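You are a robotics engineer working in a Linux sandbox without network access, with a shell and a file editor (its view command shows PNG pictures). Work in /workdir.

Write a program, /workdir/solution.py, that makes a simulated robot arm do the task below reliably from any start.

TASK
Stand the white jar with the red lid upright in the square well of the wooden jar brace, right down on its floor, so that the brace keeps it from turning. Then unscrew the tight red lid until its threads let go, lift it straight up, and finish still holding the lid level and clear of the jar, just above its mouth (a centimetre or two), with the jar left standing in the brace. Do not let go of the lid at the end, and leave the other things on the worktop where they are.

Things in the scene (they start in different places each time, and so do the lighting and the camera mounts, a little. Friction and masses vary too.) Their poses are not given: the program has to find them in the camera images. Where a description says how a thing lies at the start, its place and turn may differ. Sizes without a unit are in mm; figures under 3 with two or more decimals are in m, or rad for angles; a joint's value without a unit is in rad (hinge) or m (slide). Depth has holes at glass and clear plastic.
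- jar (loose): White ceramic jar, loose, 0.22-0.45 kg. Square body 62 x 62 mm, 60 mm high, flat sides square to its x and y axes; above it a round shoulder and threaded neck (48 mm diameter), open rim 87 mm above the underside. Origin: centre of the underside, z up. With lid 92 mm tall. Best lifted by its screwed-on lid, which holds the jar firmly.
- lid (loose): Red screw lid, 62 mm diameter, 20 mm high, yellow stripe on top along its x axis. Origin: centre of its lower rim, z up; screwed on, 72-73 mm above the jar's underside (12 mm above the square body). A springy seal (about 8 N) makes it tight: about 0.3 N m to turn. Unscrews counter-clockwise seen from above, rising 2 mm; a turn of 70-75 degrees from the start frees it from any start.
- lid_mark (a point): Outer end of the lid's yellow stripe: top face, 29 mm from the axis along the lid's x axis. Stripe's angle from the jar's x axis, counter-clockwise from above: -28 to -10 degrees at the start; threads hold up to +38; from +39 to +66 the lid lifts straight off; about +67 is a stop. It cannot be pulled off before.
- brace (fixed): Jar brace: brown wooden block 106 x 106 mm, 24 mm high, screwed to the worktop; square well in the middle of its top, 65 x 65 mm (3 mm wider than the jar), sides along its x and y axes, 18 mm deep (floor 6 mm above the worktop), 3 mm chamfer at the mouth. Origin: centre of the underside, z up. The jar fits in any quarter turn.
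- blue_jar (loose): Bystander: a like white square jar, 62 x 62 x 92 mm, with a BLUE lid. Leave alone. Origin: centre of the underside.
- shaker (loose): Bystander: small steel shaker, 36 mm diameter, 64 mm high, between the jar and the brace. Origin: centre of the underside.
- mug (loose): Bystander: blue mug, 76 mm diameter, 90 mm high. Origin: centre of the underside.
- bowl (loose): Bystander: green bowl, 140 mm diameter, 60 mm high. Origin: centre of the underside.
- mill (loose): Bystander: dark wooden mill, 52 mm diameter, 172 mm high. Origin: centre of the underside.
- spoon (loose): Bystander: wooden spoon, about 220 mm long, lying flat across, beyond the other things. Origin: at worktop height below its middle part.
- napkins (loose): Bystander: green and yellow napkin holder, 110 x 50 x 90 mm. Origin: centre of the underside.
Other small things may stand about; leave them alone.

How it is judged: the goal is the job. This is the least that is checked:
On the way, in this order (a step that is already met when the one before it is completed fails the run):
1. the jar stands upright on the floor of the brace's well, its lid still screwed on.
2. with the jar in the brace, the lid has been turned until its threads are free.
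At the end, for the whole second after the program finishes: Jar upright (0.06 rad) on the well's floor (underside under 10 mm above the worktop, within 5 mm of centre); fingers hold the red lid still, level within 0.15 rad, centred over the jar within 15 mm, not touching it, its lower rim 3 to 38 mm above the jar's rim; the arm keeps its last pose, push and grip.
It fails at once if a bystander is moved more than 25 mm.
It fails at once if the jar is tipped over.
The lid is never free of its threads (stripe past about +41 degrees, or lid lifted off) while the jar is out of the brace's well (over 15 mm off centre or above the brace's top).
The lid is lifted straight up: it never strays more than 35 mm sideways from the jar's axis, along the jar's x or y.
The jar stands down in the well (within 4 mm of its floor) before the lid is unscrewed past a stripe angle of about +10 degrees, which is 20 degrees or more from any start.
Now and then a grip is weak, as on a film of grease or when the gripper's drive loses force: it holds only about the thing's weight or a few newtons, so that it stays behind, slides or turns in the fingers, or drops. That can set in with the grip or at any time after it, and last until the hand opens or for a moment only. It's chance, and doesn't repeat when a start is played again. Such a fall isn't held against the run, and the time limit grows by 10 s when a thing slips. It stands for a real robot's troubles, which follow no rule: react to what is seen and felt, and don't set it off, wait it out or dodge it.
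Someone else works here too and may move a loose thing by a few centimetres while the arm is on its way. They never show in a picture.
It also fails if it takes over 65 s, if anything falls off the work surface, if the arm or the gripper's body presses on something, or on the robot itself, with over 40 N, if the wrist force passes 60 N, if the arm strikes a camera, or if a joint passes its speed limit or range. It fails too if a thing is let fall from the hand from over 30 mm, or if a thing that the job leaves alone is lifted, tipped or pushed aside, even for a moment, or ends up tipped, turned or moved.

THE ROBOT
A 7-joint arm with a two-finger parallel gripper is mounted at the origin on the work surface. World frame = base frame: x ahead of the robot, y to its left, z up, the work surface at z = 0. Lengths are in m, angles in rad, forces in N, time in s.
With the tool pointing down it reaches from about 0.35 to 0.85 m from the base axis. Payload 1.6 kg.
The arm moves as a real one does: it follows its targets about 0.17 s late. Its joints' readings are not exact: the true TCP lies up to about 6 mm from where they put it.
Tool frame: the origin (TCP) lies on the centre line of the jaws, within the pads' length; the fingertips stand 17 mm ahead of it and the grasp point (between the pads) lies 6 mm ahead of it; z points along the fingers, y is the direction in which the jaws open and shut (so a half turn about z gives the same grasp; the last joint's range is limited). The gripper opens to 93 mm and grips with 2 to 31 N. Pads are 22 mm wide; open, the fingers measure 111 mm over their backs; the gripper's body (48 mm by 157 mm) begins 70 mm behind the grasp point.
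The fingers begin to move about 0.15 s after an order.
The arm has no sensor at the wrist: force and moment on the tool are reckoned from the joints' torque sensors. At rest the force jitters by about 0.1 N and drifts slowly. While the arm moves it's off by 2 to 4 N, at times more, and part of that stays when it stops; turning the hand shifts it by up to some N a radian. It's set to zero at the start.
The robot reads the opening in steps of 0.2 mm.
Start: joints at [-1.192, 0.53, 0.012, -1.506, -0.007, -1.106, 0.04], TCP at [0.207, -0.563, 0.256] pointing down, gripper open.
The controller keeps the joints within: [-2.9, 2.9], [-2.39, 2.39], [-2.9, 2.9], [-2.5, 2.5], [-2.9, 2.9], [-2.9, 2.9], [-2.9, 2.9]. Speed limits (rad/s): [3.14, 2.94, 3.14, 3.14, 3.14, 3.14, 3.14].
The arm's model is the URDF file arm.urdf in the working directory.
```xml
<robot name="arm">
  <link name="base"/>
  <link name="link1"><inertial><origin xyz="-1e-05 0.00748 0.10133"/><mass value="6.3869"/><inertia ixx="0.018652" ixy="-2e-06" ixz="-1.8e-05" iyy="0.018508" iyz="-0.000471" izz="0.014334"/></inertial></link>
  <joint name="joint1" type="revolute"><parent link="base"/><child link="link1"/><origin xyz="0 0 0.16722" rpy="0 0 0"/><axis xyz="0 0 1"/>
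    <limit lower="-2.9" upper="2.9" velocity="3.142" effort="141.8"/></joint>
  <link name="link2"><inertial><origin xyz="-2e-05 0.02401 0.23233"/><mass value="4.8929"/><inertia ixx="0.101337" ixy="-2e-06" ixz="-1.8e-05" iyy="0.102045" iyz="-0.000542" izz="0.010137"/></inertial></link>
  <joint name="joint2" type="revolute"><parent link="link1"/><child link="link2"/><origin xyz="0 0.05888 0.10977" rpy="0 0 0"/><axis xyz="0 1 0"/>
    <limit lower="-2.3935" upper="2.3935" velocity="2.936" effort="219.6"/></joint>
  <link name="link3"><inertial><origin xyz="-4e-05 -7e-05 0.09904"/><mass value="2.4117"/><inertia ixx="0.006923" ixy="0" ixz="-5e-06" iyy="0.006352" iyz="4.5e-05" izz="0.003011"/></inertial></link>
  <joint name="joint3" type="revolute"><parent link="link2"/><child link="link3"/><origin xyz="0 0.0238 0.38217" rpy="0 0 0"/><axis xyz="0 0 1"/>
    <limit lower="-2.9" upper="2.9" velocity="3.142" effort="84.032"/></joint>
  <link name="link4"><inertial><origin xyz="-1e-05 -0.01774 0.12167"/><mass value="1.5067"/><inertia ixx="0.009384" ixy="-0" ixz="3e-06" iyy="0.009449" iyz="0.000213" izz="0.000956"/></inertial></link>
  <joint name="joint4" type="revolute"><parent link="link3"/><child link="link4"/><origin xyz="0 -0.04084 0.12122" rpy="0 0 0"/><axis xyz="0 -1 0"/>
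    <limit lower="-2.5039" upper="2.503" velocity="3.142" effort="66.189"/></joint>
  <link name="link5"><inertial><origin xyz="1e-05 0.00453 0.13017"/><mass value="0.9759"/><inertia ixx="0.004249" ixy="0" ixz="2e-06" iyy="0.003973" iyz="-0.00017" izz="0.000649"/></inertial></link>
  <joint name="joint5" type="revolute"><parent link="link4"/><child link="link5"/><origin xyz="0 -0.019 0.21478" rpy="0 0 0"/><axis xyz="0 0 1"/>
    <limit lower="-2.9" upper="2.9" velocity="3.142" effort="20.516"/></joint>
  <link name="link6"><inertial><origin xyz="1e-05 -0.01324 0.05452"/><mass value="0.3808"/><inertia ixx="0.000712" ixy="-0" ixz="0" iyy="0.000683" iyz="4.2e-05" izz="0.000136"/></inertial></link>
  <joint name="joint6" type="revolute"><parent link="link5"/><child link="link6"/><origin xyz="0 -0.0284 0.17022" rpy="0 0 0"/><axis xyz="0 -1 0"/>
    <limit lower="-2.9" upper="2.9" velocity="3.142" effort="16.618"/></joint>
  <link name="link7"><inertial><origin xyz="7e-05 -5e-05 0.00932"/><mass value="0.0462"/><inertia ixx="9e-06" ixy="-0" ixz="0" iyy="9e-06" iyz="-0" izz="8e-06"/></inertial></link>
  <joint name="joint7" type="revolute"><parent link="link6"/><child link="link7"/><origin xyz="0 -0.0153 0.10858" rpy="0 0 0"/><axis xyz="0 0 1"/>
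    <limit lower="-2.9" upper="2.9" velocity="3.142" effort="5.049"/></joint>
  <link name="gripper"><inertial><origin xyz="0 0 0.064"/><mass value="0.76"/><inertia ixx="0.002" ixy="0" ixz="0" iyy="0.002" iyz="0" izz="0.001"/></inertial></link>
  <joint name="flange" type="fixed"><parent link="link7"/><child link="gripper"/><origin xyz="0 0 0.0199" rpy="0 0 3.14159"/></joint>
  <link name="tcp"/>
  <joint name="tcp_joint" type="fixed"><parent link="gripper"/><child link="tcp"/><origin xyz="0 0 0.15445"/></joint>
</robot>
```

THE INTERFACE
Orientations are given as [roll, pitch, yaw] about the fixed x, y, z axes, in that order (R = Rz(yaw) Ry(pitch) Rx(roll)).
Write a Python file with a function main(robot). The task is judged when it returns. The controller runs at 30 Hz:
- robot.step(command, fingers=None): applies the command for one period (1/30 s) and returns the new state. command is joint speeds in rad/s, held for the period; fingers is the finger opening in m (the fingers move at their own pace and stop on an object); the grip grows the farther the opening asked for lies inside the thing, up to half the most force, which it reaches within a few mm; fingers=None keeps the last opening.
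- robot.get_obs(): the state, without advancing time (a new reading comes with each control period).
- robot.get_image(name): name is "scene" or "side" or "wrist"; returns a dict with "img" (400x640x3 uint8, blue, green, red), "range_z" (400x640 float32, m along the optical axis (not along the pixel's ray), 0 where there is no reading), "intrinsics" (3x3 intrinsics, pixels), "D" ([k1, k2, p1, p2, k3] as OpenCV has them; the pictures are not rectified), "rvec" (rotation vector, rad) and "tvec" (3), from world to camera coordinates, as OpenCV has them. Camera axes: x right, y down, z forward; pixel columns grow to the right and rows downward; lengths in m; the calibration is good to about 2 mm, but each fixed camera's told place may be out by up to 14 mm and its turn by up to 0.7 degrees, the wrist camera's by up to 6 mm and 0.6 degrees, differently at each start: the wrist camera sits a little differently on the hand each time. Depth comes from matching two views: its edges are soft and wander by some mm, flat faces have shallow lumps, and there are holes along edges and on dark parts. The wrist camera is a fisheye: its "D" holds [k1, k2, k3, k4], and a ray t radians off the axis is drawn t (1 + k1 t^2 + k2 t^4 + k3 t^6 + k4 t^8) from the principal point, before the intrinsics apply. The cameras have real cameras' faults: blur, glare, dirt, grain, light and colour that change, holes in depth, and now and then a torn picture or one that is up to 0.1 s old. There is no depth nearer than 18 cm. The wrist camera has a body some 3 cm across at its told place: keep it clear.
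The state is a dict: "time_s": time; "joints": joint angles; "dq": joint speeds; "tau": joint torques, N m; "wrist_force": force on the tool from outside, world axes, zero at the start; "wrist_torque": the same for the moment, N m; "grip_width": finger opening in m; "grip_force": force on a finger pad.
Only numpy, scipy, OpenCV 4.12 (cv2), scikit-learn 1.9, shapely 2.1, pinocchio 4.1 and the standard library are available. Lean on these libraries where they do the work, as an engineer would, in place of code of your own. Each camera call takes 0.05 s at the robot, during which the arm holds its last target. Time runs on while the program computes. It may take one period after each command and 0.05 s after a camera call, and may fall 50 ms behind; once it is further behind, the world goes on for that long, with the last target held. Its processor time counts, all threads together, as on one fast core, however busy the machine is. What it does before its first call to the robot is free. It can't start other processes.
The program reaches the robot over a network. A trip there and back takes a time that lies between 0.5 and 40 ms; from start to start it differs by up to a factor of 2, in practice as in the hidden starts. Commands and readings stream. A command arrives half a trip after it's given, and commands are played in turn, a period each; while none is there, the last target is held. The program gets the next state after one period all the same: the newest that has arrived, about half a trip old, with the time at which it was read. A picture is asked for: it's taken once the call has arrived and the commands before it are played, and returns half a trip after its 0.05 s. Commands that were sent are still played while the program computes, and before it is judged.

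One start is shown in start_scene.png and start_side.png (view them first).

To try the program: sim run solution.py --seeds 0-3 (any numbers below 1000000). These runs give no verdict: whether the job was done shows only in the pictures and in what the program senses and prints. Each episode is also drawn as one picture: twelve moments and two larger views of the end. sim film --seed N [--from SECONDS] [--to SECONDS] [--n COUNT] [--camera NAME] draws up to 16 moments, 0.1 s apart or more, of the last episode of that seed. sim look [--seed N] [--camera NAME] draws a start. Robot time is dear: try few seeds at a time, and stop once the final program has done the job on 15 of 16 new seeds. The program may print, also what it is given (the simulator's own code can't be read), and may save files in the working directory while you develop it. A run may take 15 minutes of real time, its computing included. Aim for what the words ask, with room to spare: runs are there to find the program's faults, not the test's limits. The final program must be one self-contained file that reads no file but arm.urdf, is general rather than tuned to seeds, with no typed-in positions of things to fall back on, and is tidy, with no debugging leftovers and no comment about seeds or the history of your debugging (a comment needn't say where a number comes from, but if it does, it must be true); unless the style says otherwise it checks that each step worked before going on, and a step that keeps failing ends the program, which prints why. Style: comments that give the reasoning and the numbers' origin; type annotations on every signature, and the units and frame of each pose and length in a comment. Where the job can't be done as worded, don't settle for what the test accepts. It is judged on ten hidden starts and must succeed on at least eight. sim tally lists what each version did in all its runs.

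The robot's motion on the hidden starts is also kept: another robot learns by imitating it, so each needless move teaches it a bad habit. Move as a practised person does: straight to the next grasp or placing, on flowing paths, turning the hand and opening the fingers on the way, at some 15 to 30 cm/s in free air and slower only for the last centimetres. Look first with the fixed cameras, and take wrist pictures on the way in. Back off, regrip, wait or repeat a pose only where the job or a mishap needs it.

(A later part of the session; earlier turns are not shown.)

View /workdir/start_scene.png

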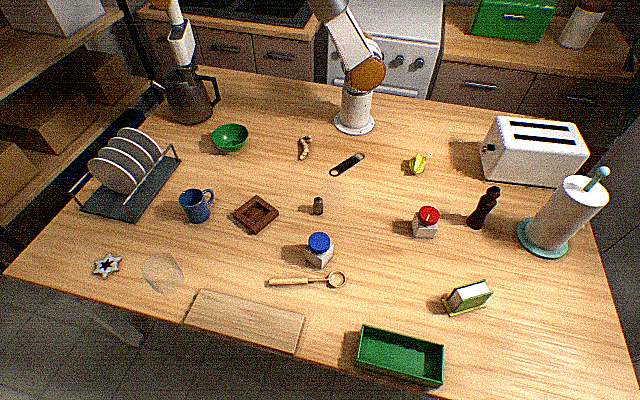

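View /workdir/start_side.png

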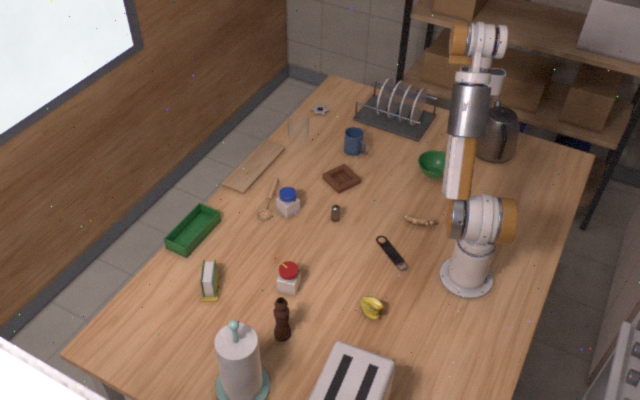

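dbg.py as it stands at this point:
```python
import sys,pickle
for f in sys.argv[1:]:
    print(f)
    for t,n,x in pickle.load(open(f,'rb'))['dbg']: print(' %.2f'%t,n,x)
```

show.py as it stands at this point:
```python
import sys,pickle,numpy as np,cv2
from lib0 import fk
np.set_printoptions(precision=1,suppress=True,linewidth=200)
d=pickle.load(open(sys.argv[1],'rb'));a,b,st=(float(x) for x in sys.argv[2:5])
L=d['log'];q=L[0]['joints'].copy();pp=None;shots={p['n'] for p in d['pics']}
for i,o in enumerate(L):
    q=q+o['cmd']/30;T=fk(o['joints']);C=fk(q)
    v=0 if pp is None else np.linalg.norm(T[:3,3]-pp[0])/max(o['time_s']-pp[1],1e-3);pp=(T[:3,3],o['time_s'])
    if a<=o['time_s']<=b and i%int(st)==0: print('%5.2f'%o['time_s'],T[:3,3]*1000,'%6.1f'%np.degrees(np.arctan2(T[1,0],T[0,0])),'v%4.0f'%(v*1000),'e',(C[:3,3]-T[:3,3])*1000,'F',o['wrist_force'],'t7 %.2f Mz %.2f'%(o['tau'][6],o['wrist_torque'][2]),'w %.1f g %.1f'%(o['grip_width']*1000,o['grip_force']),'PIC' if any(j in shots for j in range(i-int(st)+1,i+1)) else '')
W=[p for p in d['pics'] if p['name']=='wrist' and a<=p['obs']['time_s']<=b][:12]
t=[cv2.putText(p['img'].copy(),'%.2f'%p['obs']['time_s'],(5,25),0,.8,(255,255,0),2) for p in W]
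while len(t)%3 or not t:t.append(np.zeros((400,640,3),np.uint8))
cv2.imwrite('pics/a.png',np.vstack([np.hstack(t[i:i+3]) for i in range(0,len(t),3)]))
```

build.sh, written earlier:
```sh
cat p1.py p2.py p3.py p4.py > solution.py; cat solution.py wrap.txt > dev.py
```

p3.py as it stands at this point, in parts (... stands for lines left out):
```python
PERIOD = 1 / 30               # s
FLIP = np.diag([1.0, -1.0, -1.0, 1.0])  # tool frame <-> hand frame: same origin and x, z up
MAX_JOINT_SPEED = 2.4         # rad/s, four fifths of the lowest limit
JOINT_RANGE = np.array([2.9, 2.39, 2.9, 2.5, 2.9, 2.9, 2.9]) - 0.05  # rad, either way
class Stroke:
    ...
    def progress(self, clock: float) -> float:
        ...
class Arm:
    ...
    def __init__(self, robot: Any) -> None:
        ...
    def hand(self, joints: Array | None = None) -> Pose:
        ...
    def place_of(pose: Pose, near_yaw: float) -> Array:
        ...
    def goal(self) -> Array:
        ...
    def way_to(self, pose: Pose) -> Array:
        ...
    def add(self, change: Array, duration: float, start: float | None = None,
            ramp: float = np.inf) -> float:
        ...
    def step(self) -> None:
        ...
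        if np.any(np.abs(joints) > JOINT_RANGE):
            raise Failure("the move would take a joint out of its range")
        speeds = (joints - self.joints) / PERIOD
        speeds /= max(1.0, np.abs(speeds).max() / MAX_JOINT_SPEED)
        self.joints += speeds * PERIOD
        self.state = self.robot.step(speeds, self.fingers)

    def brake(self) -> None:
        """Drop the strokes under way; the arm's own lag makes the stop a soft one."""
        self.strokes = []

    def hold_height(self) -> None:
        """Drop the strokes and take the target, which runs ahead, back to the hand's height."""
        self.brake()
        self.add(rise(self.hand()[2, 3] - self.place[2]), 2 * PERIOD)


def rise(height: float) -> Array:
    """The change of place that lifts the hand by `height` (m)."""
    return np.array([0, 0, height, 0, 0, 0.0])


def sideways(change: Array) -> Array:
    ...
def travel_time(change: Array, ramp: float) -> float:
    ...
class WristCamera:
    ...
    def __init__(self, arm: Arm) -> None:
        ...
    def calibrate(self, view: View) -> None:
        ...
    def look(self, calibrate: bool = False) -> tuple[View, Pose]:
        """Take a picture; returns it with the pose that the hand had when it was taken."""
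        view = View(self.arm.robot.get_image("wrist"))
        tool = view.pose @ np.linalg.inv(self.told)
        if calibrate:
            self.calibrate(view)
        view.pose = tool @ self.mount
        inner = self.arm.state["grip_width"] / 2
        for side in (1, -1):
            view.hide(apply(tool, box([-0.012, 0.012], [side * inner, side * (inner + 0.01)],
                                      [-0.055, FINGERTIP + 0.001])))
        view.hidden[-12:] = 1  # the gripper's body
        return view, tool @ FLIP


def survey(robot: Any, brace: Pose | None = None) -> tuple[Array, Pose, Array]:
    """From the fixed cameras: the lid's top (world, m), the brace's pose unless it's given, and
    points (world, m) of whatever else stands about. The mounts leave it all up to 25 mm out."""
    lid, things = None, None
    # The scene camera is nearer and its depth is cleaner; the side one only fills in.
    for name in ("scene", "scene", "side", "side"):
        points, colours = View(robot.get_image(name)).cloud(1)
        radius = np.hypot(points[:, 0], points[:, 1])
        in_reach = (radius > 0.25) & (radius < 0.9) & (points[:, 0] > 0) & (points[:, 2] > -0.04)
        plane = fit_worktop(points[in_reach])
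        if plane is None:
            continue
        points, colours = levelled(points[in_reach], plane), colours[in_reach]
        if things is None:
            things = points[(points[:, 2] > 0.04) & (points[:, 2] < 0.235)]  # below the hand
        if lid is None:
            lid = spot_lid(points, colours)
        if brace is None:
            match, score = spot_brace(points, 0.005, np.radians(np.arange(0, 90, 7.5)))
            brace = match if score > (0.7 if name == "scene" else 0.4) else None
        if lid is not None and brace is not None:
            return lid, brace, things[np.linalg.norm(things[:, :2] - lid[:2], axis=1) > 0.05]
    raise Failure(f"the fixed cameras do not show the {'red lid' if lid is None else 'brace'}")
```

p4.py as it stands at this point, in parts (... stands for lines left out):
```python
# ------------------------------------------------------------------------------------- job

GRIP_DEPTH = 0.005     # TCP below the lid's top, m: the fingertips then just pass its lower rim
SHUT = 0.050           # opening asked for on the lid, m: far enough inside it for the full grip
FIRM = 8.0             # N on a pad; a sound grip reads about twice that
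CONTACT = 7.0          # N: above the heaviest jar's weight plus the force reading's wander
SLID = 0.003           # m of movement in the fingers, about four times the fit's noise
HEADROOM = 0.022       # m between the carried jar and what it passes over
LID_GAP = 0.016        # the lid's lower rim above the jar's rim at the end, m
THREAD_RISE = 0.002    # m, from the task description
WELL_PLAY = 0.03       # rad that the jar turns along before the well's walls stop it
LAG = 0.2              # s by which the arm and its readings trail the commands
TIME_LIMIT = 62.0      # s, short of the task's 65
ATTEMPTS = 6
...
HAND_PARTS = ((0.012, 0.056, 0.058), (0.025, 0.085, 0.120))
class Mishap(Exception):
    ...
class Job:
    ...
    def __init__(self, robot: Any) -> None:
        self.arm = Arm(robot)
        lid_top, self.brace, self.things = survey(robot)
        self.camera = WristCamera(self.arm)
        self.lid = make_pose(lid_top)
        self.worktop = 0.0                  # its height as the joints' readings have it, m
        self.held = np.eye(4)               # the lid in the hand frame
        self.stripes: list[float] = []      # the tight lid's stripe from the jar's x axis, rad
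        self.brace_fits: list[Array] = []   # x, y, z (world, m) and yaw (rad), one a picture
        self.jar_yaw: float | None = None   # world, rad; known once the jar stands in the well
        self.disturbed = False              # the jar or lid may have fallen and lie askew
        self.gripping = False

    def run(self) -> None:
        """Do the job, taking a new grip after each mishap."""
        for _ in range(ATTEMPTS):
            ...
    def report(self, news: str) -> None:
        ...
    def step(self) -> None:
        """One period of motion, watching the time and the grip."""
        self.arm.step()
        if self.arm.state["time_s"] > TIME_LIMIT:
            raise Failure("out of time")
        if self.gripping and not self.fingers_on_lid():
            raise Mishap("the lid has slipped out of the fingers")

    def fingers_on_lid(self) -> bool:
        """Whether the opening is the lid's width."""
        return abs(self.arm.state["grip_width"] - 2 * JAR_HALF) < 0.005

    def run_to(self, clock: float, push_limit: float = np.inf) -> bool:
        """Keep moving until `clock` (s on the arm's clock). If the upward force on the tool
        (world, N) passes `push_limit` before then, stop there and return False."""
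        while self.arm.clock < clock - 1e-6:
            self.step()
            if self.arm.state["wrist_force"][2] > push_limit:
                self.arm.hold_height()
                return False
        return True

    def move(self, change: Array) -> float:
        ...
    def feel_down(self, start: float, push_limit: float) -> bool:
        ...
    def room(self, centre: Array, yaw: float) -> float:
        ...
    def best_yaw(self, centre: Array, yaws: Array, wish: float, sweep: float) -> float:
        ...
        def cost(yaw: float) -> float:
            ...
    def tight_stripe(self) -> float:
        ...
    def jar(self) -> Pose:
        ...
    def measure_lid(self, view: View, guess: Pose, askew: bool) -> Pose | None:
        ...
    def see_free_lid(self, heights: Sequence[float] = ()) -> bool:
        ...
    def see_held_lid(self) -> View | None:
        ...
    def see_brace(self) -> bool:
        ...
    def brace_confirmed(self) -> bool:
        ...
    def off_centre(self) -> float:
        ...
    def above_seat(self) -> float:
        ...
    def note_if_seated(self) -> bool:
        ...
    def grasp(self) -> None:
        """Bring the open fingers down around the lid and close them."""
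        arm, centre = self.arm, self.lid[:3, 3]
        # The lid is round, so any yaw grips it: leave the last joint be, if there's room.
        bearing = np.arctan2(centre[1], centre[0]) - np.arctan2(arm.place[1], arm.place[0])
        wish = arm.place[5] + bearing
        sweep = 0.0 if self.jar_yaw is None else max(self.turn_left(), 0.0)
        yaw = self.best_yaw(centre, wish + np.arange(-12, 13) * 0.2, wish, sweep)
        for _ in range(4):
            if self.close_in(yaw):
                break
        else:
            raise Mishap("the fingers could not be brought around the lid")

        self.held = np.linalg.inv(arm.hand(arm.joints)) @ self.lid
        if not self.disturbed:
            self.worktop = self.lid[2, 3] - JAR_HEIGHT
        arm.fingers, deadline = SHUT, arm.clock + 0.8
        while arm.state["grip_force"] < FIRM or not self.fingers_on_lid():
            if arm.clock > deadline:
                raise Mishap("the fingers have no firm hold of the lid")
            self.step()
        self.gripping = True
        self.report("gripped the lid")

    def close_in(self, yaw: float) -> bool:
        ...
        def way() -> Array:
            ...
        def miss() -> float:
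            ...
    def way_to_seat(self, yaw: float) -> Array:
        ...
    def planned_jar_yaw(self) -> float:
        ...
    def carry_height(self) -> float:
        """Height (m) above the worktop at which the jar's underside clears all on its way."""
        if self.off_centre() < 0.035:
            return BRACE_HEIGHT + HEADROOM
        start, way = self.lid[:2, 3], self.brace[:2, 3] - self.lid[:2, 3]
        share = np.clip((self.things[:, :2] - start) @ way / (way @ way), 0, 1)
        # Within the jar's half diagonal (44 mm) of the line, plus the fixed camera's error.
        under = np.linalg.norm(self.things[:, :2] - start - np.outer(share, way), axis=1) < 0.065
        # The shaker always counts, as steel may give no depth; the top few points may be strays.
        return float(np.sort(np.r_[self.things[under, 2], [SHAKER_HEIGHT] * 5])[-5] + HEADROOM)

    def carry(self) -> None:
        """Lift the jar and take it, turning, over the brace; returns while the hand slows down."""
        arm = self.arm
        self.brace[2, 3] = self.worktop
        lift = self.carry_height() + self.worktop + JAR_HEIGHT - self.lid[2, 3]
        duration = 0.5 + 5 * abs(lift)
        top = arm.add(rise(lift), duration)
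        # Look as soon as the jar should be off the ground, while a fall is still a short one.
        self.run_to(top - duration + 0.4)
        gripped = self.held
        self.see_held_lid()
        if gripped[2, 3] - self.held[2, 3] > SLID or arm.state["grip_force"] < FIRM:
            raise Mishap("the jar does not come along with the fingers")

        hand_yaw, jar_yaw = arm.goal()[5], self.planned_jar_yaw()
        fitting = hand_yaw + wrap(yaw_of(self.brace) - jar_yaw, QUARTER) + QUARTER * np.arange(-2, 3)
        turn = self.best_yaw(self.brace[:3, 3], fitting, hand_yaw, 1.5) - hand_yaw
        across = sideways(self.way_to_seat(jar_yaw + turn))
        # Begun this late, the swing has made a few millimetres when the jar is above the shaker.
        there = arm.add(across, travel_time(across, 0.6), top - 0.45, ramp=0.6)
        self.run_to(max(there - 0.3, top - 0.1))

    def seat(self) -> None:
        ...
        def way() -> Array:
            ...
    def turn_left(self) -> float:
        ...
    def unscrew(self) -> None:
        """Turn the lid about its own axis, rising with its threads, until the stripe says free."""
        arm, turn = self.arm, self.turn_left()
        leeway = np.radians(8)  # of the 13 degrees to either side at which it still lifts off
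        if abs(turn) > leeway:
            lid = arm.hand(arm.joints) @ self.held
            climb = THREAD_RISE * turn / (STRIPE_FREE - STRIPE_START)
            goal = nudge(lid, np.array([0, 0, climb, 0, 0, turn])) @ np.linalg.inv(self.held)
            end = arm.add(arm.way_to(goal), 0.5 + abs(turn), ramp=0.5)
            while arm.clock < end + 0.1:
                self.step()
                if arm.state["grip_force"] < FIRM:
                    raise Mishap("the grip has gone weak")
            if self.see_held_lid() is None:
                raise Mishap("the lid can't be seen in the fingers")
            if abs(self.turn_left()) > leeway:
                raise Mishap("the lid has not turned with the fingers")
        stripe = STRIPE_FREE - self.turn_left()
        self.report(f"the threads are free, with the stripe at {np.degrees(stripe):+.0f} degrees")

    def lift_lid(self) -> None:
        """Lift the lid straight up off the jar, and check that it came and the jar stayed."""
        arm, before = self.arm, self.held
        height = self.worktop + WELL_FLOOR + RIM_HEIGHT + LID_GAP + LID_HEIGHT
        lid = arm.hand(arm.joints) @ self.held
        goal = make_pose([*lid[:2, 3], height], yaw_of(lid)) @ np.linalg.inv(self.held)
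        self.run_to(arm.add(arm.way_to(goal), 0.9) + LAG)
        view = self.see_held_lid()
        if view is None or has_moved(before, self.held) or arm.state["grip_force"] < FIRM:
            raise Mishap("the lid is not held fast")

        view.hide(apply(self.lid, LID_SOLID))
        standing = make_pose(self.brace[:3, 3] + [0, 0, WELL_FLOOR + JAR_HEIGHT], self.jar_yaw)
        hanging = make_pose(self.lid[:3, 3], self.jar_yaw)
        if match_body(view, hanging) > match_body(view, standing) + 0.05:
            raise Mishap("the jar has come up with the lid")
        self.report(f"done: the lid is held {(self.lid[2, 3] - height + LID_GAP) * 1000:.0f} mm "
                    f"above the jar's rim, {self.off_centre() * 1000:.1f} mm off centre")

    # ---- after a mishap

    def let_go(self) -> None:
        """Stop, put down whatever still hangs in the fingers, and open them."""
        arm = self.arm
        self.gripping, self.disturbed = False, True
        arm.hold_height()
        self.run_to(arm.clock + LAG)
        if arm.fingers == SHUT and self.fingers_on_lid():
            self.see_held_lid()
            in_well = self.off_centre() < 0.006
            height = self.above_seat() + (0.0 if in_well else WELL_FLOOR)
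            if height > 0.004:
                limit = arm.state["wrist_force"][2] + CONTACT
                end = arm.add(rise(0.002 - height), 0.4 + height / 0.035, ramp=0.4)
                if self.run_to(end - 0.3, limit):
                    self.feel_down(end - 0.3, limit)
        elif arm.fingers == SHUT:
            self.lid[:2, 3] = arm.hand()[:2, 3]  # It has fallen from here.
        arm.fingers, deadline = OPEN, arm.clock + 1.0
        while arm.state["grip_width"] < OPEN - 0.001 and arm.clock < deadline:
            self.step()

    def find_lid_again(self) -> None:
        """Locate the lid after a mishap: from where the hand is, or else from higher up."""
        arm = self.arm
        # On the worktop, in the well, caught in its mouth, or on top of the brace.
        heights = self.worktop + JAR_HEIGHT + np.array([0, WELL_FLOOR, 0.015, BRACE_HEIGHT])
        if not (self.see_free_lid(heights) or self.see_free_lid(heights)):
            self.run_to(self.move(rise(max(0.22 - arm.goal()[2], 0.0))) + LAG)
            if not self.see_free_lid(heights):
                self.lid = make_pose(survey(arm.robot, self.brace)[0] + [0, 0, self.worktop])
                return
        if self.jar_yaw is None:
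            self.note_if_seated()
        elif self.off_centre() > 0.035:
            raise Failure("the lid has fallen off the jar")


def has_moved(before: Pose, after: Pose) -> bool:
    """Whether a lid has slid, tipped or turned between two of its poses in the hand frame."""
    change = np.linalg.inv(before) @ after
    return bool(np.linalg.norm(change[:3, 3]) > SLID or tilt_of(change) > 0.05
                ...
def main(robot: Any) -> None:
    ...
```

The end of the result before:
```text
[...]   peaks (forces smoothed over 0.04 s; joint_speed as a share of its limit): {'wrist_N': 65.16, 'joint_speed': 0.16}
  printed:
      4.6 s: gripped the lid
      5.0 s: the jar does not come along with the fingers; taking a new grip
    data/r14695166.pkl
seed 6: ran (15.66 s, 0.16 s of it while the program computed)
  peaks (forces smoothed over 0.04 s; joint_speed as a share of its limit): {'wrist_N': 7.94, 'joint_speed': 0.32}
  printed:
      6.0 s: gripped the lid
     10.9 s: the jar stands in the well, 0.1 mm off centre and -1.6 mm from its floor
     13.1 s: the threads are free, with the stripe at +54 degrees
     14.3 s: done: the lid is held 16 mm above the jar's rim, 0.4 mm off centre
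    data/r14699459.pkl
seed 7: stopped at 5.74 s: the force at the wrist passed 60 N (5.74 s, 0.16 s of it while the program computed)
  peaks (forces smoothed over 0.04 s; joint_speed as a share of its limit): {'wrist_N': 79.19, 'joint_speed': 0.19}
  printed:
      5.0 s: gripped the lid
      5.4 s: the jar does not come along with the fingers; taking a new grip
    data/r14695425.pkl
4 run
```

```bash
cd /workdir; python3 dbg.py data/r14695166.pkl data/r14695425.pkl | cut -c1-120; python3 show.py data/r14695166.pkl 4.3 6 1| cut -c1-150; python3 show.py data/r14695425.pkl 4.7 6 1| cut -c1-150;  python3 show.py data/r14695425.pkl 4 6 100
```

View /workdir/pics/a.png

```text
data/r14695166.pkl
 0.00 spot_brace ([529.6, 330.6], 1.41)
 2.34 fit_lid ([551.0, -247.6, 95.0], [0.0, 0.0, -16.2])
 2.34 fit_stripe_angle -19.1
 2.84 fit_lid ([551.4, -247.8, 95.9], [0.0, 0.0, -18.0])
 2.84 fit_stripe_angle -19.2
 3.31 fit_lid ([551.5, -247.8, 95.4], [0.0, 0.0, -18.0])
 3.31 fit_stripe_angle -19.3
 4.17 fit_lid ([551.4, -247.7, 94.9], [0.0, 0.0, -18.2])
 4.17 fit_stripe_angle -19.3
 4.97 fit_lid ([551.3, -247.6, 97.8], [-0.0, 0.3, -18.1])
 4.97 fit_stripe_angle -19.2
 4.97 has_moved (True, [1.5, 0.1, -1.1], np.float64(-17.0))
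 4.97 fit_lid ([551.2, -247.7, 93.6], [-0.0, 0.2, -18.2])
 4.97 fit_lid ([551.1, -247.6, 93.0], [-0.4, 1.3, -18.5])
 4.97 fit_lid ([551.1, -247.7, 93.1], [-0.2, 1.2, -18.4])
 4.97 fit_lid ([551.1, -247.7, 93.2], [-0.3, 1.1, -18.3])
 4.97 fit_lid ([554.6, -248.7, 93.4], [-1.1, 13.5, -19.4])
 4.97 fit_lid ([550.7, -247.6, 92.6], [0.2, 1.0, -17.9])
 4.97 fit_askew ([551.2, -247.7, 93.6], [-0.0, 0.2, -18.2])
data/r14695425.pkl
 0.00 spot_brace ([549.6, 149.5], 1.46)
 2.74 fit_lid ([499.9, -66.3, 94.3], [0.0, 0.0, -35.3])
 2.74 fit_stripe_angle -22.5
 3.24 fit_lid ([500.8, -66.9, 95.7], [0.0, 0.0, -36.3])
 3.24 fit_stripe_angle -23.0
 3.71 fit_lid ([500.9, -67.0, 95.5], [0.0, 0.0, -36.4])
 3.71 fit_stripe_angle -22.9
 4.58 fit_lid ([500.9, -67.0, 94.7], [0.0, 0.0, -36.9])
 4.58 fit_stripe_angle -23.3
 5.37 fit_lid ([500.7, -66.9, 94.1], [-0.2, 0.2, -37.0])
 5.37 fit_stripe_angle -23.1
 5.37 has_moved (True, [1.6, 0.3, 0.3], np.float64(-42.2))
 5.37 fit_lid ([500.7, -66.9, 93.8], [-0.2, 0.2, -37.1])
 5.37 fit_lid ([500.6, -66.9, 93.5], [-0.8, 0.6, -37.4])
 5.37 fit_lid ([500.5, -66.8, 93.3], [-1.0, 0.6, -37.5])
 5.37 fit_lid ([500.6, -66.9, 93.5], [-0.7, 0.7, -37.4])
 5.37 fit_lid ([504.3, -68.1, 93.3], [-7.0, 13.5, -45.4])
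 5.37 fit_lid ([500.5, -66.9, 93.6], [-0.5, 0.3, -37.1])
 5.37 fit_askew ([500.7, -66.9, 93.8], [-0.2, 0.2, -37.1])
 4.31 [ 551.6 -247.8   90.9]   -1.1 v   2 e [-0.1  0.  -0.5] F [-1.  -3.3  0.8] t7 0.56 Mz 0.52 w 93.1 g 0.0 
 4.34 [ 551.6 -247.8   90.9]   -1.1 v   2 e [-0.1  0.  -0.5] F [-0.8 -3.   1.1] t7 0.55 Mz 0.51 w 93.1 g 0.0 
 4.38 [ 551.7 -247.9   90.9]   -1.1 v   1 e [-0.2  0.1 -0.5] F [-1.  -3.3  0.8] t7 0.59 Mz 0.52 w 93.1 g 0.0 
 4.41 [ 551.7 -247.9   90.8]   -1.1 v   1 e [-0.2  0.1 -0.5] F [-0.8 -2.9  1.1] t7 0.55 Mz 0.50 w 93.1 g 0.0 
 4.44 [ 551.6 -247.9   90.8]   -1.1 v   1 e [-0.2  0.1 -0.5] F [-0.9 -3.2  0.9] t7 0.56 Mz 0.49 w 89.6 g 0.0 
 4.47 [ 551.6 -247.9   90.8]   -1.1 v   0 e [-0.2  0.1 -0.4] F [-0.8 -2.8  1.1] t7 0.51 Mz 0.48 w 82.8 g 0.0 
 4.51 [ 551.6 -247.9   90.8]   -1.1 v   1 e [-0.1  0.1 -0.4] F [-0.9 -3.   1. ] t7 0.52 Mz 0.49 w 74.5 g 0.0 
 4.54 [ 551.6 -247.9   90.8]   -1.1 v   1 e [-0.1  0.1 -0.4] F [-0.6 -2.9  1. ] t7 0.58 Mz 0.49 w 65.3 g 0.0 
 4.58 [ 551.6 -247.9   90.7]   -1.1 v   1 e [-0.1  0.1 -0.4] F [-0.8 -2.7  2.1] t7 0.57 Mz 0.50 w 60.9 g 15.5 
 4.61 [ 551.6 -247.9   90.7]   -1.1 v   1 e [-0.1  0.1 -0.3] F [-0.7 -2.6  2.3] t7 0.59 Mz 0.51 w 60.9 g 15.5 
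 4.64 [ 551.6 -247.9   90.7]   -1.1 v   0 e [-0.1  0.1 -0.1] F [-0.7 -2.7  2.4] t7 0.55 Mz 0.51 w 60.9 g 15.5 
 4.67 [ 551.6 -247.9   90.7]   -1.1 v   0 e [-0.1  0.1  0.4] F [-0.5 -2.6  2.7] t7 0.57 Mz 0.50 w 60.9 g 15.5 
 4.71 [ 551.6 -247.9   90.7]   -1.1 v   0 e [-0.1  0.1  1.3] F [-0.5 -2.6  2.8] t7 0.58 Mz 0.50 w 60.9 g 15.5 
 4.74 [ 551.6 -247.9   90.7]   -1.1 v   0 e [-0.1  0.1  2.7] F [-0.4 -2.5  2.6] t7 0.56 Mz 0.51 w 60.9 g 15.5 
 4.78 [ 551.6 -247.9   90.7]   -1.1 v   0 e [-0.1  0.1  4.8] F [-0.6 -2.7  1.6] t7 0.55 Mz 0.49 w 61.1 g 8.7 
 4.81 [ 551.5 -247.9   90.7]   -1.1 v   3 e [-0.   0.1  7.6] F [-0.2 -3.3  0.9] t7 0.53 Mz 0.48 w 61.5 g 3.5 
 4.84 [ 551.1 -247.8   90.9]   -1.1 v  13 e [ 0.3 -0.  10.8] F [-0.4 -4.1  0.6] t7 0.51 Mz 0.47 w 61.5 g 2.8 
 4.88 [ 550.6 -247.7   91.5]   -1.1 v  24 e [ 0.9 -0.1 14.3] F [-0.7 -4.8 -0. ] t7 0.53 Mz 0.50 w 61.8 g 2.6 
 4.91 [ 550.1 -247.6   92.7]   -1.1 v  38 e [ 1.3 -0.2 17.9] F [-1.  -4.4 -0.6] t7 0.52 Mz 0.48 w 61.8 g 2.6 
 4.94 [ 549.8 -247.6   94.6]   -1.1 v  57 e [ 1.6 -0.2 21.3] F [-1.1 -4.1 -0.3] t7 0.51 Mz 0.51 w 61.8 g 2.6 
 4.97 [ 549.8 -247.6   97.3]   -1.1 v  81 e [ 1.7 -0.2 24.3] F [-1.3 -3.5 -0.9] t7 0.40 Mz 0.45 w 61.8 g 2.6 
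 5.14 [ 551.9 -248.3  117.6]   -1.1 v 122 e [-0.4  0.5 -8.1] F [ 0.1 -1.4  0.9] t7 0.11 Mz 0.17 w 54.1 g 0.0 PIC
 5.17 [ 552.4 -248.6  120.3]   -1.1 v  83 e [ -0.9   0.8 -23. ] F [-0.4 -1.8  1.5] t7 0.20 Mz 0.24 w 52.1 g 0.0 
 5.21 [ 552.9 -248.8  121.4]   -1.1 v  39 e [ -1.4   1.  -24.1] F [-0.6 -1.5  2.7] t7 0.25 Mz 0.27 w 51.0 g 0.0 
 5.24 [ 553.8 -249.1  120.4]   -1.1 v  40 e [ -2.3   1.3 -23.1] F [-0.4 -2.1  3.1] t7 0.22 Mz 0.27 w 50.6 g 0.0 
 5.28 [ 554.5 -249.3  117.2]   -1.1 v 100 e [ -3.    1.6 -19.9] F [ 0.4 -2.3  2.5] t7 0.19 Mz 0.22 w 50.2 g 0.0 
 5.31 [ 554.1 -249.1  112.5]   -1.1 v 142 e [ -2.7   1.4 -15.2] F [ 1.4 -0.3  7.4] t7 0.14 Mz 0.03 w 50.2 g 4.2 
 4.70 [501.  -67.1  91. ]    5.2 v   3 e [-0.   0.  -0.5] F [-1.3  1.4  0.8] t7 0.19 Mz 0.13 w 93.1 g 0.0 
 4.73 [501.1 -67.1  91. ]    5.2 v   2 e [-0.1  0.  -0.4] F [-1.3  1.6  0.9] t7 0.20 Mz 0.12 w 93.1 g 0.0 
 4.77 [501.1 -67.1  91. ]    5.2 v   2 e [-0.1  0.  -0.4] F [-1.4  1.5  1. ] t7 0.18 Mz 0.12 w 93.1 g 0.0 
 4.80 [501.1 -67.1  91. ]    5.2 v   1 e [-0.2  0.  -0.4] F [-1.5  1.4  1.1] t7 0.20 Mz 0.12 w 93.1 g 0.0 
 4.83 [501.2 -67.1  91. ]    5.2 v   0 e [-0.2  0.  -0.4] F [-1.3  1.5  1.1] t7 0.19 Mz 0.13 w 89.6 g 0.0 
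 4.87 [501.2 -67.1  91. ]    5.2 v   0 e [-0.2  0.  -0.4] F [-1.3  1.6  1.1] t7 0.18 Mz 0.13 w 82.8 g 0.0 
 4.90 [501.2 -67.1  90.9]    5.2 v   0 e [-0.2  0.  -0.4] F [-1.2  1.3  1.1] t7 0.19 Mz 0.12 w 74.5 g 0.0 
 4.93 [501.1 -67.1  90.9]    5.2 v   1 e [-0.2  0.  -0.4] F [-1.3  0.9  1. ] t7 0.18 Mz 0.12 w 65.3 g 0.0 
 4.97 [501.1 -67.2  90.9]    5.2 v   5 e [-0.2  0.2 -0.4] F [-1.2  0.6  1.5] t7 0.16 Mz 0.13 w 62.4 g 15.5 
 5.00 [501.1 -67.2  90.9]    5.2 v   1 e [-0.2  0.2 -0.3] F [-1.2  1.7  2.5] t7 0.19 Mz 0.14 w 62.4 g 15.5 
 5.03 [501.1 -67.2  90.9]    5.2 v   1 e [-0.2  0.2 -0.1] F [-1.1  1.7  2.7] t7 0.21 Mz 0.14 w 62.4 g 15.5 
 5.07 [501.1 -67.2  90.9]    5.2 v   0 e [-0.2  0.2  0.4] F [-1.3  1.5  2.8] t7 0.15 Mz 0.13 w 62.4 g 15.5 
 5.10 [501.1 -67.2  90.9]    5.2 v   0 e [-0.2  0.2  1.3] F [-1.3  2.1  2.9] t7 0.16 Mz 0.14 w 62.4 g 15.5 
 5.13 [501.1 -67.2  90.8]    5.3 v   0 e [-0.2  0.2  2.7] F [-1.2  1.5  2.1] t7 0.17 Mz 0.19 w 62.2 g 15.5 
 5.17 [501.1 -67.2  90.8]    5.2 v   1 e [-0.1  0.2  4.8] F [-1.2  1.6  1.2] t7 0.13 Mz 0.17 w 62.6 g 5.3 
 5.20 [500.9 -67.2  90.9]    5.2 v   5 e [0.  0.2 7.4] F [-1.   1.   0.9] t7 0.13 Mz 0.15 w 62.6 g 3.7 
 5.23 [500.5 -67.2  91.1]    5.2 v  15 e [ 0.4  0.2 10.6] F [-1.1 -0.3  0.3] t7 0.12 Mz 0.14 w 62.9 g 3.4 
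 5.27 [499.9 -67.2  91.8]    5.2 v  26 e [ 1.   0.2 14. ] F [-1.2 -0.5  0.4] t7 0.11 Mz 0.15 w 62.9 g 3.3 
 5.30 [499.4 -67.3  93. ]    5.2 v  40 e [ 1.5  0.3 17.6] F [-1.7 -0.5 -0.5] t7 0.08 Mz 0.15 w 62.6 g 3.3 
 5.33 [499.1 -67.3  94.9]    5.2 v  58 e [ 1.8  0.3 20.9] F [-1.8 -0.7 -0.7] t7 0.05 Mz 0.13 w 62.6 g 3.3 
 5.37 [499.1 -67.3  97.6]    5.2 v  80 e [ 1.9  0.3 24. ] F [-2.1 -0.3 -1.1] t7 0.04 Mz 0.15 w 62.6 g 3.3 
 5.53 [501.6 -67.4 117.6]    5.2 v 121 e [-0.7  0.4 -8. ] F [-1.9  2.   0.1] t7 0.13 Mz 0.19 w 53.7 g 0.0 PIC
 5.57 [502.2 -67.5 120.3]    5.2 v  81 e [ -1.3   0.4 -22.6] F [-2.6  1.9  0.2] t7 0.16 Mz 0.20 w 51.7 g 0.0 
 5.60 [502.8 -67.5 121.4]    5.2 v  38 e [ -1.9   0.5 -23.8] F [-2.9  1.5  0.8] t7 0.16 Mz 0.20 w 50.8 g 0.0 
 5.63 [503.8 -67.6 120.3]    5.2 v  44 e [ -2.9   0.6 -22.7] F [-2.3  1.   1. ] t7 0.16 Mz 0.15 w 50.4 g 0.0 
 5.67 [504.6 -67.6 117. ]    5.2 v 102 e [ -3.6   0.6 -19.4] F [-0.9  0.3  1.1] t7 0.10 Mz 0.09 w 50.2 g 0.0 
 5.70 [504.1 -67.5 112.2]    5.2 v 144 e [ -3.1   0.5 -14.6] F [-1.   1.7  6.6] t7 0.13 Mz 0.09 w 50.2 g 3.5
```

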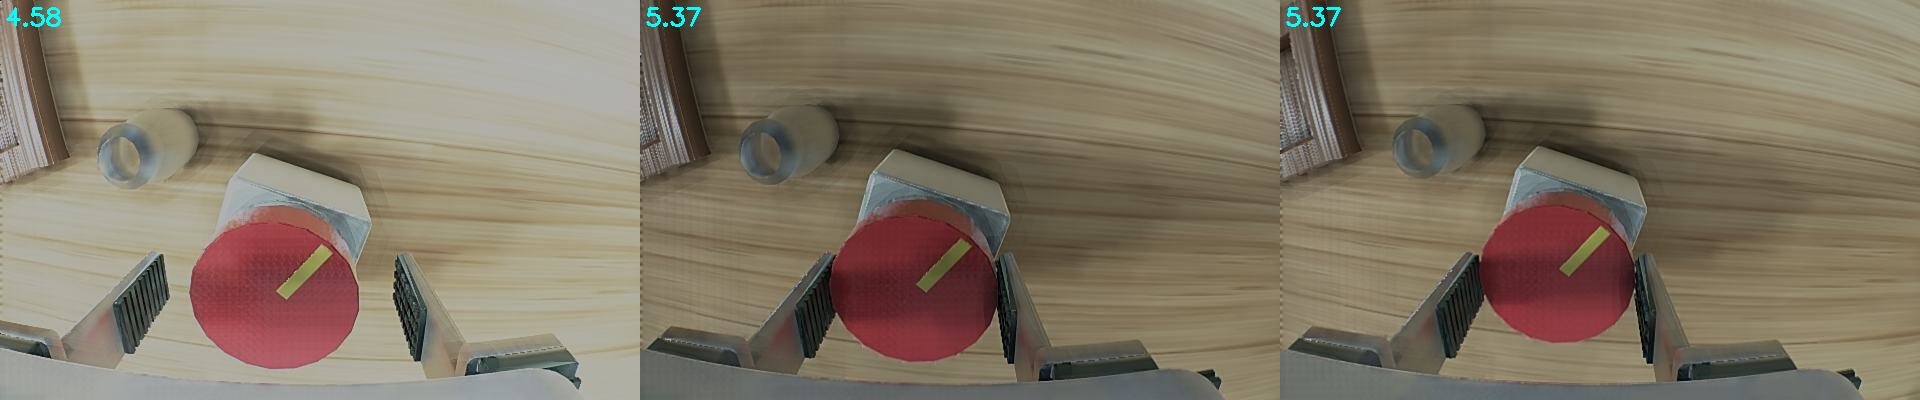

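```bash
cd /workdir; python3 - <<'E'
s=open('p3.py').read()
def cut(a,b,new):
    global s
    i=s.index(a);j=s.index(b,i);s=s[:i]+new+s[j:]
cut('    def brake','def rise','''    def brake(self) -> None:
        """Drop the strokes under way; the arm's own lag makes the stop a soft one.

        A target that has run ahead downwards is taken back, lest it press the hand on something.
        """
        self.strokes = []
        self.add(rise(max(self.hand()[2, 3] - self.place[2], 0.0)), 2 * PERIOD)


''')
s=s.replace('''        view = View(self.arm.robot.get_image("wrist"))
        tool = view.pose''','''        view = View(self.arm.robot.get_image("wrist"))
        self.arm.state = self.arm.robot.get_obs()
        tool = view.pose''')
s=s.replace("points[(points[:, 2] > 0.04) & (points[:, 2] < 0.235)]  # below the hand","points[(points[:, 2] > 0.012) & (points[:, 2] < 0.235)]  # up to the hand")
open('p3.py','w').write(s)
s=open('p4.py').read()
s=s.replace("self.arm.hold_height()","self.arm.brake()")
s=s.replace('''        self.gripping = False

    def run(''','''        self.gripping = False
        self.putting_down = False           # after a mishap
        self.picked_at = lid_top            # where the lid was last gripped (world, m)

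    def run(''')
s=s.replace('''out of the fingers")

''','''out of the fingers")
        if (self.gripping and not self.putting_down and self.arm.state["grip_force"] < FIRM
                and self.can_put_down()):
            raise Mishap("the grip has gone weak")

    def can_put_down(self) -> bool:
        """Whether what is held can be set down where the hand would stop. If not, as over the
        shaker or the brace's rim, going on is the lesser risk."""
        stop = self.arm.place[:2]
        if self.jar_yaw is not None or np.linalg.norm(stop - self.picked_at[:2]) < 0.01:
            return True
        return np.sum(np.linalg.norm(self.things[:, :2] - stop, axis=1) < SWATH) < 5

''')
s=s.replace('''HEADROOM = ''','''SWATH = 0.065          # m: the jar's half diagonal, 44 mm, plus the fixed camera's error
HEADROOM = ''')
s=s.replace('''        # Within the jar's half diagonal (44 mm) of the line, plus the fixed camera's error.
''','').replace("axis=1) < 0.065","axis=1) < SWATH")
s=s.replace('''        self.gripping = True
''','''        self.gripping, self.picked_at = True, self.lid[:3, 3].copy()
        self.disturbed = tilt_of(self.lid) > 0.03
''')
s=s.replace(''' > SLID or arm.state["grip_force"] < FIRM:''',''' > SLID:''')
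s=s.replace('''has_moved(before, self.held) or arm.state["grip_force"] < FIRM:''','''has_moved(before, self.held):''')
cut('            end = arm.add(arm.way_to(goal), 0.5 + abs','            if self.see_held_lid() is None','''            self.run_to(arm.add(arm.way_to(goal), 0.5 + abs(turn), ramp=0.5) + 0.1)
''')
cut('    def let_go','    def find_lid_again','''    def let_go(self) -> None:
        """Stop, put down whatever still hangs in the fingers, and open them."""
        arm = self.arm
        arm.brake()
        self.disturbed = self.putting_down = True
        if self.gripping:
            try:
                self.put_down()
            except Mishap:
                arm.brake()
            self.lid[:2, 3] = arm.place[:2]  # Set down or fallen, it is about below the hand.
        self.gripping = self.putting_down = False
        arm.fingers, deadline = OPEN, arm.clock + 1.0
        self.run_to(arm.clock + LAG)
        while arm.state["grip_width"] < OPEN - 0.001 and arm.clock < deadline:
            self.step()

    def put_down(self) -> None:
        """Lower what is held until it rests, on the well's floor if it's over it."""
        arm = self.arm
        self.run_to(arm.clock + 2 * PERIOD)
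        self.see_held_lid()
        self.step()
        self.lid = arm.hand(arm.joints) @ self.held
        height = self.above_seat() + (0.0 if self.off_centre() < 0.006 else WELL_FLOOR)
        if height < 0.004:
            return
        # A jar that slides makes up the height by itself, and may then rest sooner than thought.
        limit = arm.state["wrist_force"][2] + CONTACT
        fast = max(height - 0.02, 0.0)
        low = arm.add(rise(-fast), 0.3 + 8 * fast, ramp=0.3)
        end = arm.add(rise(fast + 0.002 - height), 0.3 + (height - fast) / 0.03, low - 0.3, 0.3)
        if self.run_to(end, limit) and arm.state["grip_force"] >= FIRM:
            self.feel_down(end, limit)

''')
open('p4.py','w').write(s)
E
sh build.sh; sim run dev.py --seeds 8-11 | grep -v drawn
```

```text
seed 8: ran (15.37 s, 0.15 s of it while the program computed)
  peaks (forces smoothed over 0.04 s; joint_speed as a share of its limit): {'wrist_N': 5.49, 'joint_speed': 0.32}
  printed:
      5.8 s: gripped the lid
     10.8 s: the jar stands in the well, 0.1 mm off centre and -0.5 mm from its floor
     12.9 s: the threads are free, with the stripe at +53 degrees
     14.1 s: done: the lid is held 16 mm above the jar's rim, 0.3 mm off centre
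    data/r14817567.pkl
seed 9: ran (14.89 s, 0.14 s of it while the program computed)
  peaks (forces smoothed over 0.04 s; joint_speed as a share of its limit): {'wrist_N': 6.34, 'joint_speed': 0.32}
  printed:
      4.7 s: gripped the lid
     10.3 s: the jar stands in the well, 0.4 mm off centre and -0.9 mm from its floor
     12.4 s: the threads are free, with the stripe at +52 degrees
     13.6 s: done: the lid is held 16 mm above the jar's rim, 0.3 mm off centre
    data/r14816484.pkl
seed 10: ran (14.3 s, 0.17 s of it while the program computed)
  peaks (forces smoothed over 0.04 s; joint_speed as a share of its limit): {'wrist_N': 8.26, 'joint_speed': 0.32}
  printed:
      5.6 s: gripped the lid
      9.8 s: the jar stands in the well, 0.2 mm off centre and -0.7 mm from its floor
     11.8 s: the threads are free, with the stripe at +53 degrees
     13.0 s: done: the lid is held 16 mm above the jar's rim, 0.4 mm off centre
    data/r14816537.pkl
seed 11: ran (15.71 s, 0.16 s of it while the program computed)
  peaks (forces smoothed over 0.04 s; joint_speed as a share of its limit): {'wrist_N': 7.67, 'joint_speed': 0.32}
  printed:
      5.9 s: gripped the lid
     11.3 s: the jar stands in the well, 0.1 mm off centre and -1.5 mm from its floor
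     13.2 s: the threads are free, with the stripe at +53 degrees
     14.4 s: done: the lid is held 16 mm above the jar's rim, 0.4 mm off centre
    data/r14818072.pkl
4 run
```

```bash
cd /workdir; cat > inj.txt <<'E'

_S = dict(t0=None, on=False, done=False, cmd=None)
_m = getattr(Job, PHASE)
def _w(self, *a):
    if _S['t0'] is None: _S['t0'] = self.arm.state['time_s'] + DELAY
    return _m(self, *a)
setattr(Job, PHASE, _w)
def _hook(s, f):
    if _S['done'] or _S['t0'] is None or not s.log or FORCE is None: return f
    o = s.log[-1]
    if o['time_s'] < _S['t0']: return f
    if f > .08 or o['time_s'] > _S['t0'] + LAST:
        _S['done'] = True; _S['on'] = False; return f
    if not _S['on']: _S['on'] = True; _S['cmd'] = o['grip_width'] + OFF; print('inject', o['time_s'])
    return _S['cmd']
if GREASE:
    _st, _go = _Rec.step, _Rec.get_obs
    def _fake(o): return dict(o, grip_force=15.5) if _S['t0'] and _S['t0'] < o['time_s'] and (_S['on'] or o['time_s'] < _S['t0'] + LAST + .3 and LAST < 5) else o
    _Rec.step = lambda s, c, f=None: _fake(_st(s, c, f)); _Rec.get_obs = lambda s: _fake(_go(s))
E
cat > inj.sh <<'E'
# name seed phase delay off last grease extra
(cat dev.py; echo "PHASE='$3';DELAY=$4;OFF=$5;LAST=$6;GREASE=$7;FORCE=None if OFF is None else 1"; cat inj.txt; echo "$8") > inj_$1.py
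echo "== $1"; sim run inj_$1.py --seeds $2 | grep -v '1 run'
E
sh inj.sh A 12 carry 0 0.0004 99 0; python3 show.py $(ls -t data/r*|head -1) 4 9 3 | cut -c1-150
```

```text
== A
seed 12: ran (16.82 s, 0.43 s of it while the program computed)
  peaks (forces smoothed over 0.04 s; joint_speed as a share of its limit): {'wrist_N': 7.59, 'joint_speed': 0.32}
  printed:
      4.7 s: gripped the lid
    inject 4.6833
      4.9 s: the grip has gone weak; taking a new grip
      7.1 s: gripped the lid
     12.2 s: the jar stands in the well, 0.4 mm off centre and -0.1 mm from its floor
     14.3 s: the threads are free, with the stripe at +52 degrees
     15.5 s: done: the lid is held 16 mm above the jar's rim, 0.5 mm off centre
    data/r14871730.pkl
seed 12 drawn, picture: /workdir/pics/film_25_12.png
 4.01 [ 554.9 -225.5  102.4]   24.6 v  64 e [ 0.2  0.1 -8.5] F [-1.7  0.2 -0.8] t7 0.38 Mz 0.32 w 93.1 g 0.0 
 4.11 [ 554.8 -225.5   96.9]   24.6 v  48 e [ 0.2  0.  -5.2] F [-1.2  0.3 -0.3] t7 0.35 Mz 0.26 w 93.1 g 0.0 
 4.21 [ 554.8 -225.5   93.5]   24.6 v  28 e [ 0.3  0.1 -2.3] F [-1.1  0.1 -0.1] t7 0.26 Mz 0.21 w 93.1 g 0.0 
 4.38 [ 555.  -225.7   91.6]   24.6 v   6 e [ 0.   0.2 -0.5] F [-0.7  0.1 -0.3] t7 0.21 Mz 0.14 w 93.1 g 0.0 PIC
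 4.48 [ 555.2 -225.7   91.6]   24.6 v   1 e [-0.1  0.2 -0.5] F [-0.8  0.2 -0.4] t7 0.21 Mz 0.17 w 93.1 g 0.0 
 4.58 [ 555.2 -225.7   91.6]   24.6 v   0 e [-0.1  0.2 -0.4] F [-0.8  0.3 -0.3] t7 0.24 Mz 0.18 w 82.8 g 0.0 
 4.68 [ 555.1 -225.7   91.5]   24.6 v   2 e [-0.   0.2 -0.3] F [-1.1  1.7  1.2] t7 0.27 Mz 0.16 w 62.4 g 15.5 
 4.78 [ 555.1 -225.7   91.5]   24.6 v   0 e [-0.   0.2  0.4] F [-0.9  1.7  1.4] t7 0.20 Mz 0.14 w 62.4 g 15.5 
 4.88 [ 555.1 -225.6   91.5]   24.6 v   0 e [-0.   0.2  4.8] F [-1.   1.7  1.2] t7 0.23 Mz 0.15 w 62.4 g 15.5 
 4.98 [ 554.1 -225.3   92.1]   24.6 v  27 e [ 1.  -0.2  6.8] F [-0.2  0.6 -4.2] t7 0.03 Mz 0.05 w 62.9 g 4.2 
 5.22 [ 554.7 -225.6   98.5]   24.6 v  15 e [0.3 0.1 0.3] F [-0.7  0.2 -3.6] t7 0.04 Mz 0.15 w 62.9 g 3.7 PIC
 5.32 [ 554.8 -225.6   98.8]   24.6 v   1 e [ 0.3  0.2 -0.7] F [-0.8  0.5 -3.8] t7 0.07 Mz 0.14 w 62.9 g 3.7 
 5.42 [ 554.8 -225.6   98.8]   24.6 v   1 e [ 0.3  0.2 -2.3] F [-0.8  0.6 -3.6] t7 0.07 Mz 0.14 w 62.9 g 3.7 
 5.52 [ 555.1 -225.7   98.1]   24.6 v  12 e [-0.   0.3 -3.3] F [-0.8  0.  -3.7] t7 0.10 Mz 0.15 w 62.9 g 3.7 
 5.62 [ 555.5 -225.9   96.6]   24.6 v  17 e [-0.4  0.4 -2.5] F [-0.8  0.1 -3.5] t7 0.07 Mz 0.13 w 62.9 g 3.7 
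 5.72 [ 555.6 -225.9   95. ]   24.6 v  14 e [-0.5  0.4 -1. ] F [-0.5  0.3 -3.9] t7 0.06 Mz 0.10 w 62.9 g 3.7 
 5.82 [ 555.2 -225.8   94.2]   24.6 v   6 e [-0.1  0.3 -0.2] F [-0.9  0.2 -3.8] t7 0.12 Mz 0.13 w 62.9 g 3.7 
 5.92 [ 555.3 -225.8   94.1]   24.6 v   1 e [-0.2  0.3 -0.2] F [-0.6 -0.1 -0.1] t7 0.06 Mz 0.13 w 73.1 g 0.0 
 6.02 [ 555.3 -225.8   94.1]   24.6 v   0 e [-0.2  0.3 -0.2] F [-0.6  0.4 -0. ] t7 0.09 Mz 0.10 w 90.2 g 0.0 
 6.33 [ 555.2 -225.8   94.1]   24.6 v   0 e [-0.2  0.3 -0.1] F [-0.3  0.  -0.2] t7 0.04 Mz 0.07 w 93.1 g 0.0 PIC
 6.43 [ 555.1 -225.7   94. ]   24.6 v   1 e [-0.   0.3 -1.3] F [-0.1  0.  -0.3] t7 -0.00 Mz 0.02 w 93.1 g 0.0 
 6.53 [ 555.3 -225.7   93.9]   24.6 v   4 e [-0.2  0.3 -3. ] F [-0.2  0.  -0.1] t7 0.04 Mz 0.04 w 93.1 g 0.0 
 6.79 [ 555.  -225.4   90.8]   24.6 v  13 e [ 0.1  0.  -0.2] F [-0.  -0.2  0.8] t7 0.05 Mz -0.00 w 93.1 g 0.0 PIC
 6.89 [ 555.1 -225.4   90.6]   24.6 v   1 e [0.1 0.1 0. ] F [ 0.3 -0.5  0.9] t7 0.05 Mz -0.03 w 93.1 g 0.0 
 6.99 [ 555.1 -225.4   90.6]   24.6 v   0 e [0.  0.1 0. ] F [ 0.3 -0.2  1. ] t7 -0.01 Mz -0.06 w 82.8 g 0.0 
 7.09 [ 555.2 -225.4   90.6]   24.6 v   2 e [-0.   0.1  0. ] F [ 0.2 -0.8  0.9] t7 -0.00 Mz -0.05 w 62.4 g 15.5 
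 7.19 [ 555.2 -225.4   90.6]   24.6 v   0 e [-0.   0.1  0.7] F [ 0.2 -0.8  1. ] t7 -0.01 Mz -0.05 w 62.4 g 15.5 
 7.29 [ 555.2 -225.4   90.6]   24.6 v   0 e [-0.   0.1  5.1] F [ 0.4 -0.8  0.5] t7 0.04 Mz -0.03 w 62.4 g 15.5 
 7.39 [ 554.  -225.    91.5]   24.6 v  26 e [ 1.1 -0.3 14.4] F [ 0.4 -0.7 -2.8] t7 -0.00 Mz -0.06 w 62.4 g 15.5 
 7.49 [ 552.9 -224.5   97. ]   24.6 v  78 e [ 2.3 -0.8 24.7] F [-0.8 -1.2 -4. ] t7 0.07 Mz 0.10 w 62.4 g 15.5 
 7.66 [ 555.4 -225.5  117.8]   24.6 v 123 e [-0.3  0.2 22.6] F [ 0.1 -1.2 -3.2] t7 0.04 Mz 0.11 w 62.4 g 15.5 PIC
 7.76 [ 554.9 -225.3  129.6]   24.6 v 126 e [ 0.3  0.6 28.5] F [-0.8 -0.5 -4.4] t7 0.09 Mz 0.13 w 62.4 g 15.5 
 7.86 [ 554.7 -225.1  145. ]   24.6 v 166 e [ 0.8  4.4 26.5] F [-0.5 -1.2 -3.4] t7 0.12 Mz 0.09 w 62.4 g 15.5 
 7.96 [ 555.6 -223.6  161.3]   24.6 v 158 e [ 0.9 13.1 17.5] F [-0.7 -1.2 -3.1] t7 0.17 Mz 0.10 w 62.4 g 15.5 
 8.06 [ 556.6 -217.7  173.2]   24.4 v 126 e [ 1.5 24.5  7.8] F [-0.9 -2.  -1.6] t7 0.31 Mz 0.20 w 62.4 g 15.5 
 8.16 [ 558.4 -205.5  179.3]   24.2 v 152 e [ 2.  35.9  1.8] F [-0.5 -1.8 -2.8] t7 0.19 Mz 0.11 w 62.4 g 15.5 
 8.26 [ 559.5 -186.2  180.7]   24.0 v 214 e [ 3.4 43.8  0.5] F [-0.9 -1.3 -2.9] t7 0.22 Mz 0.16 w 62.4 g 15.5 
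 8.36 [ 561.4 -162.   180.8]   23.7 v 256 e [ 4.1 47.5  0.3] F [-1.9 -1.3 -4. ] t7 0.39 Mz 0.34 w 62.4 g 15.5 
 8.46 [ 563.9 -135.2  181. ]   23.4 v 275 e [ 4.2 48.5  0.1] F [-0.4 -1.2 -4. ] t7 0.18 Mz 0.09 w 62.4 g 15.5 
 8.56 [ 566.6 -107.5  181.2]   23.1 v 280 e [ 4.2 48.7 -0.1] F [-1.   0.2 -3.2] t7 0.26 Mz 0.17 w 62.4 g 15.5 
 8.66 [569.2 -79.6 181.3]   22.8 v 280 e [ 4.2 48.7 -0.2] F [-1.  -0.5 -2.2] t7 0.22 Mz 0.14 w 62.4 g 15.5 
 8.76 [571.7 -51.8 181.3]   22.4 v 280 e [ 4.3 48.8 -0.2] F [-0.4 -0.8 -2.9] t7 0.13 Mz 0.10 w 62.4 g 15.5 
 8.86 [573.8 -23.9 181.3]   22.1 v 280 e [ 4.8 48.8 -0.2] F [-3.2  0.  -2.9] t7 0.62 Mz 0.58 w 62.4 g 15.5 
 8.96 [576.2   3.9 181.5]   21.7 v 280 e [ 5.1 48.8 -0.3] F [-0.7 -0.3 -3.3] t7 0.18 Mz 0.10 w 62.4 g 15.5
```

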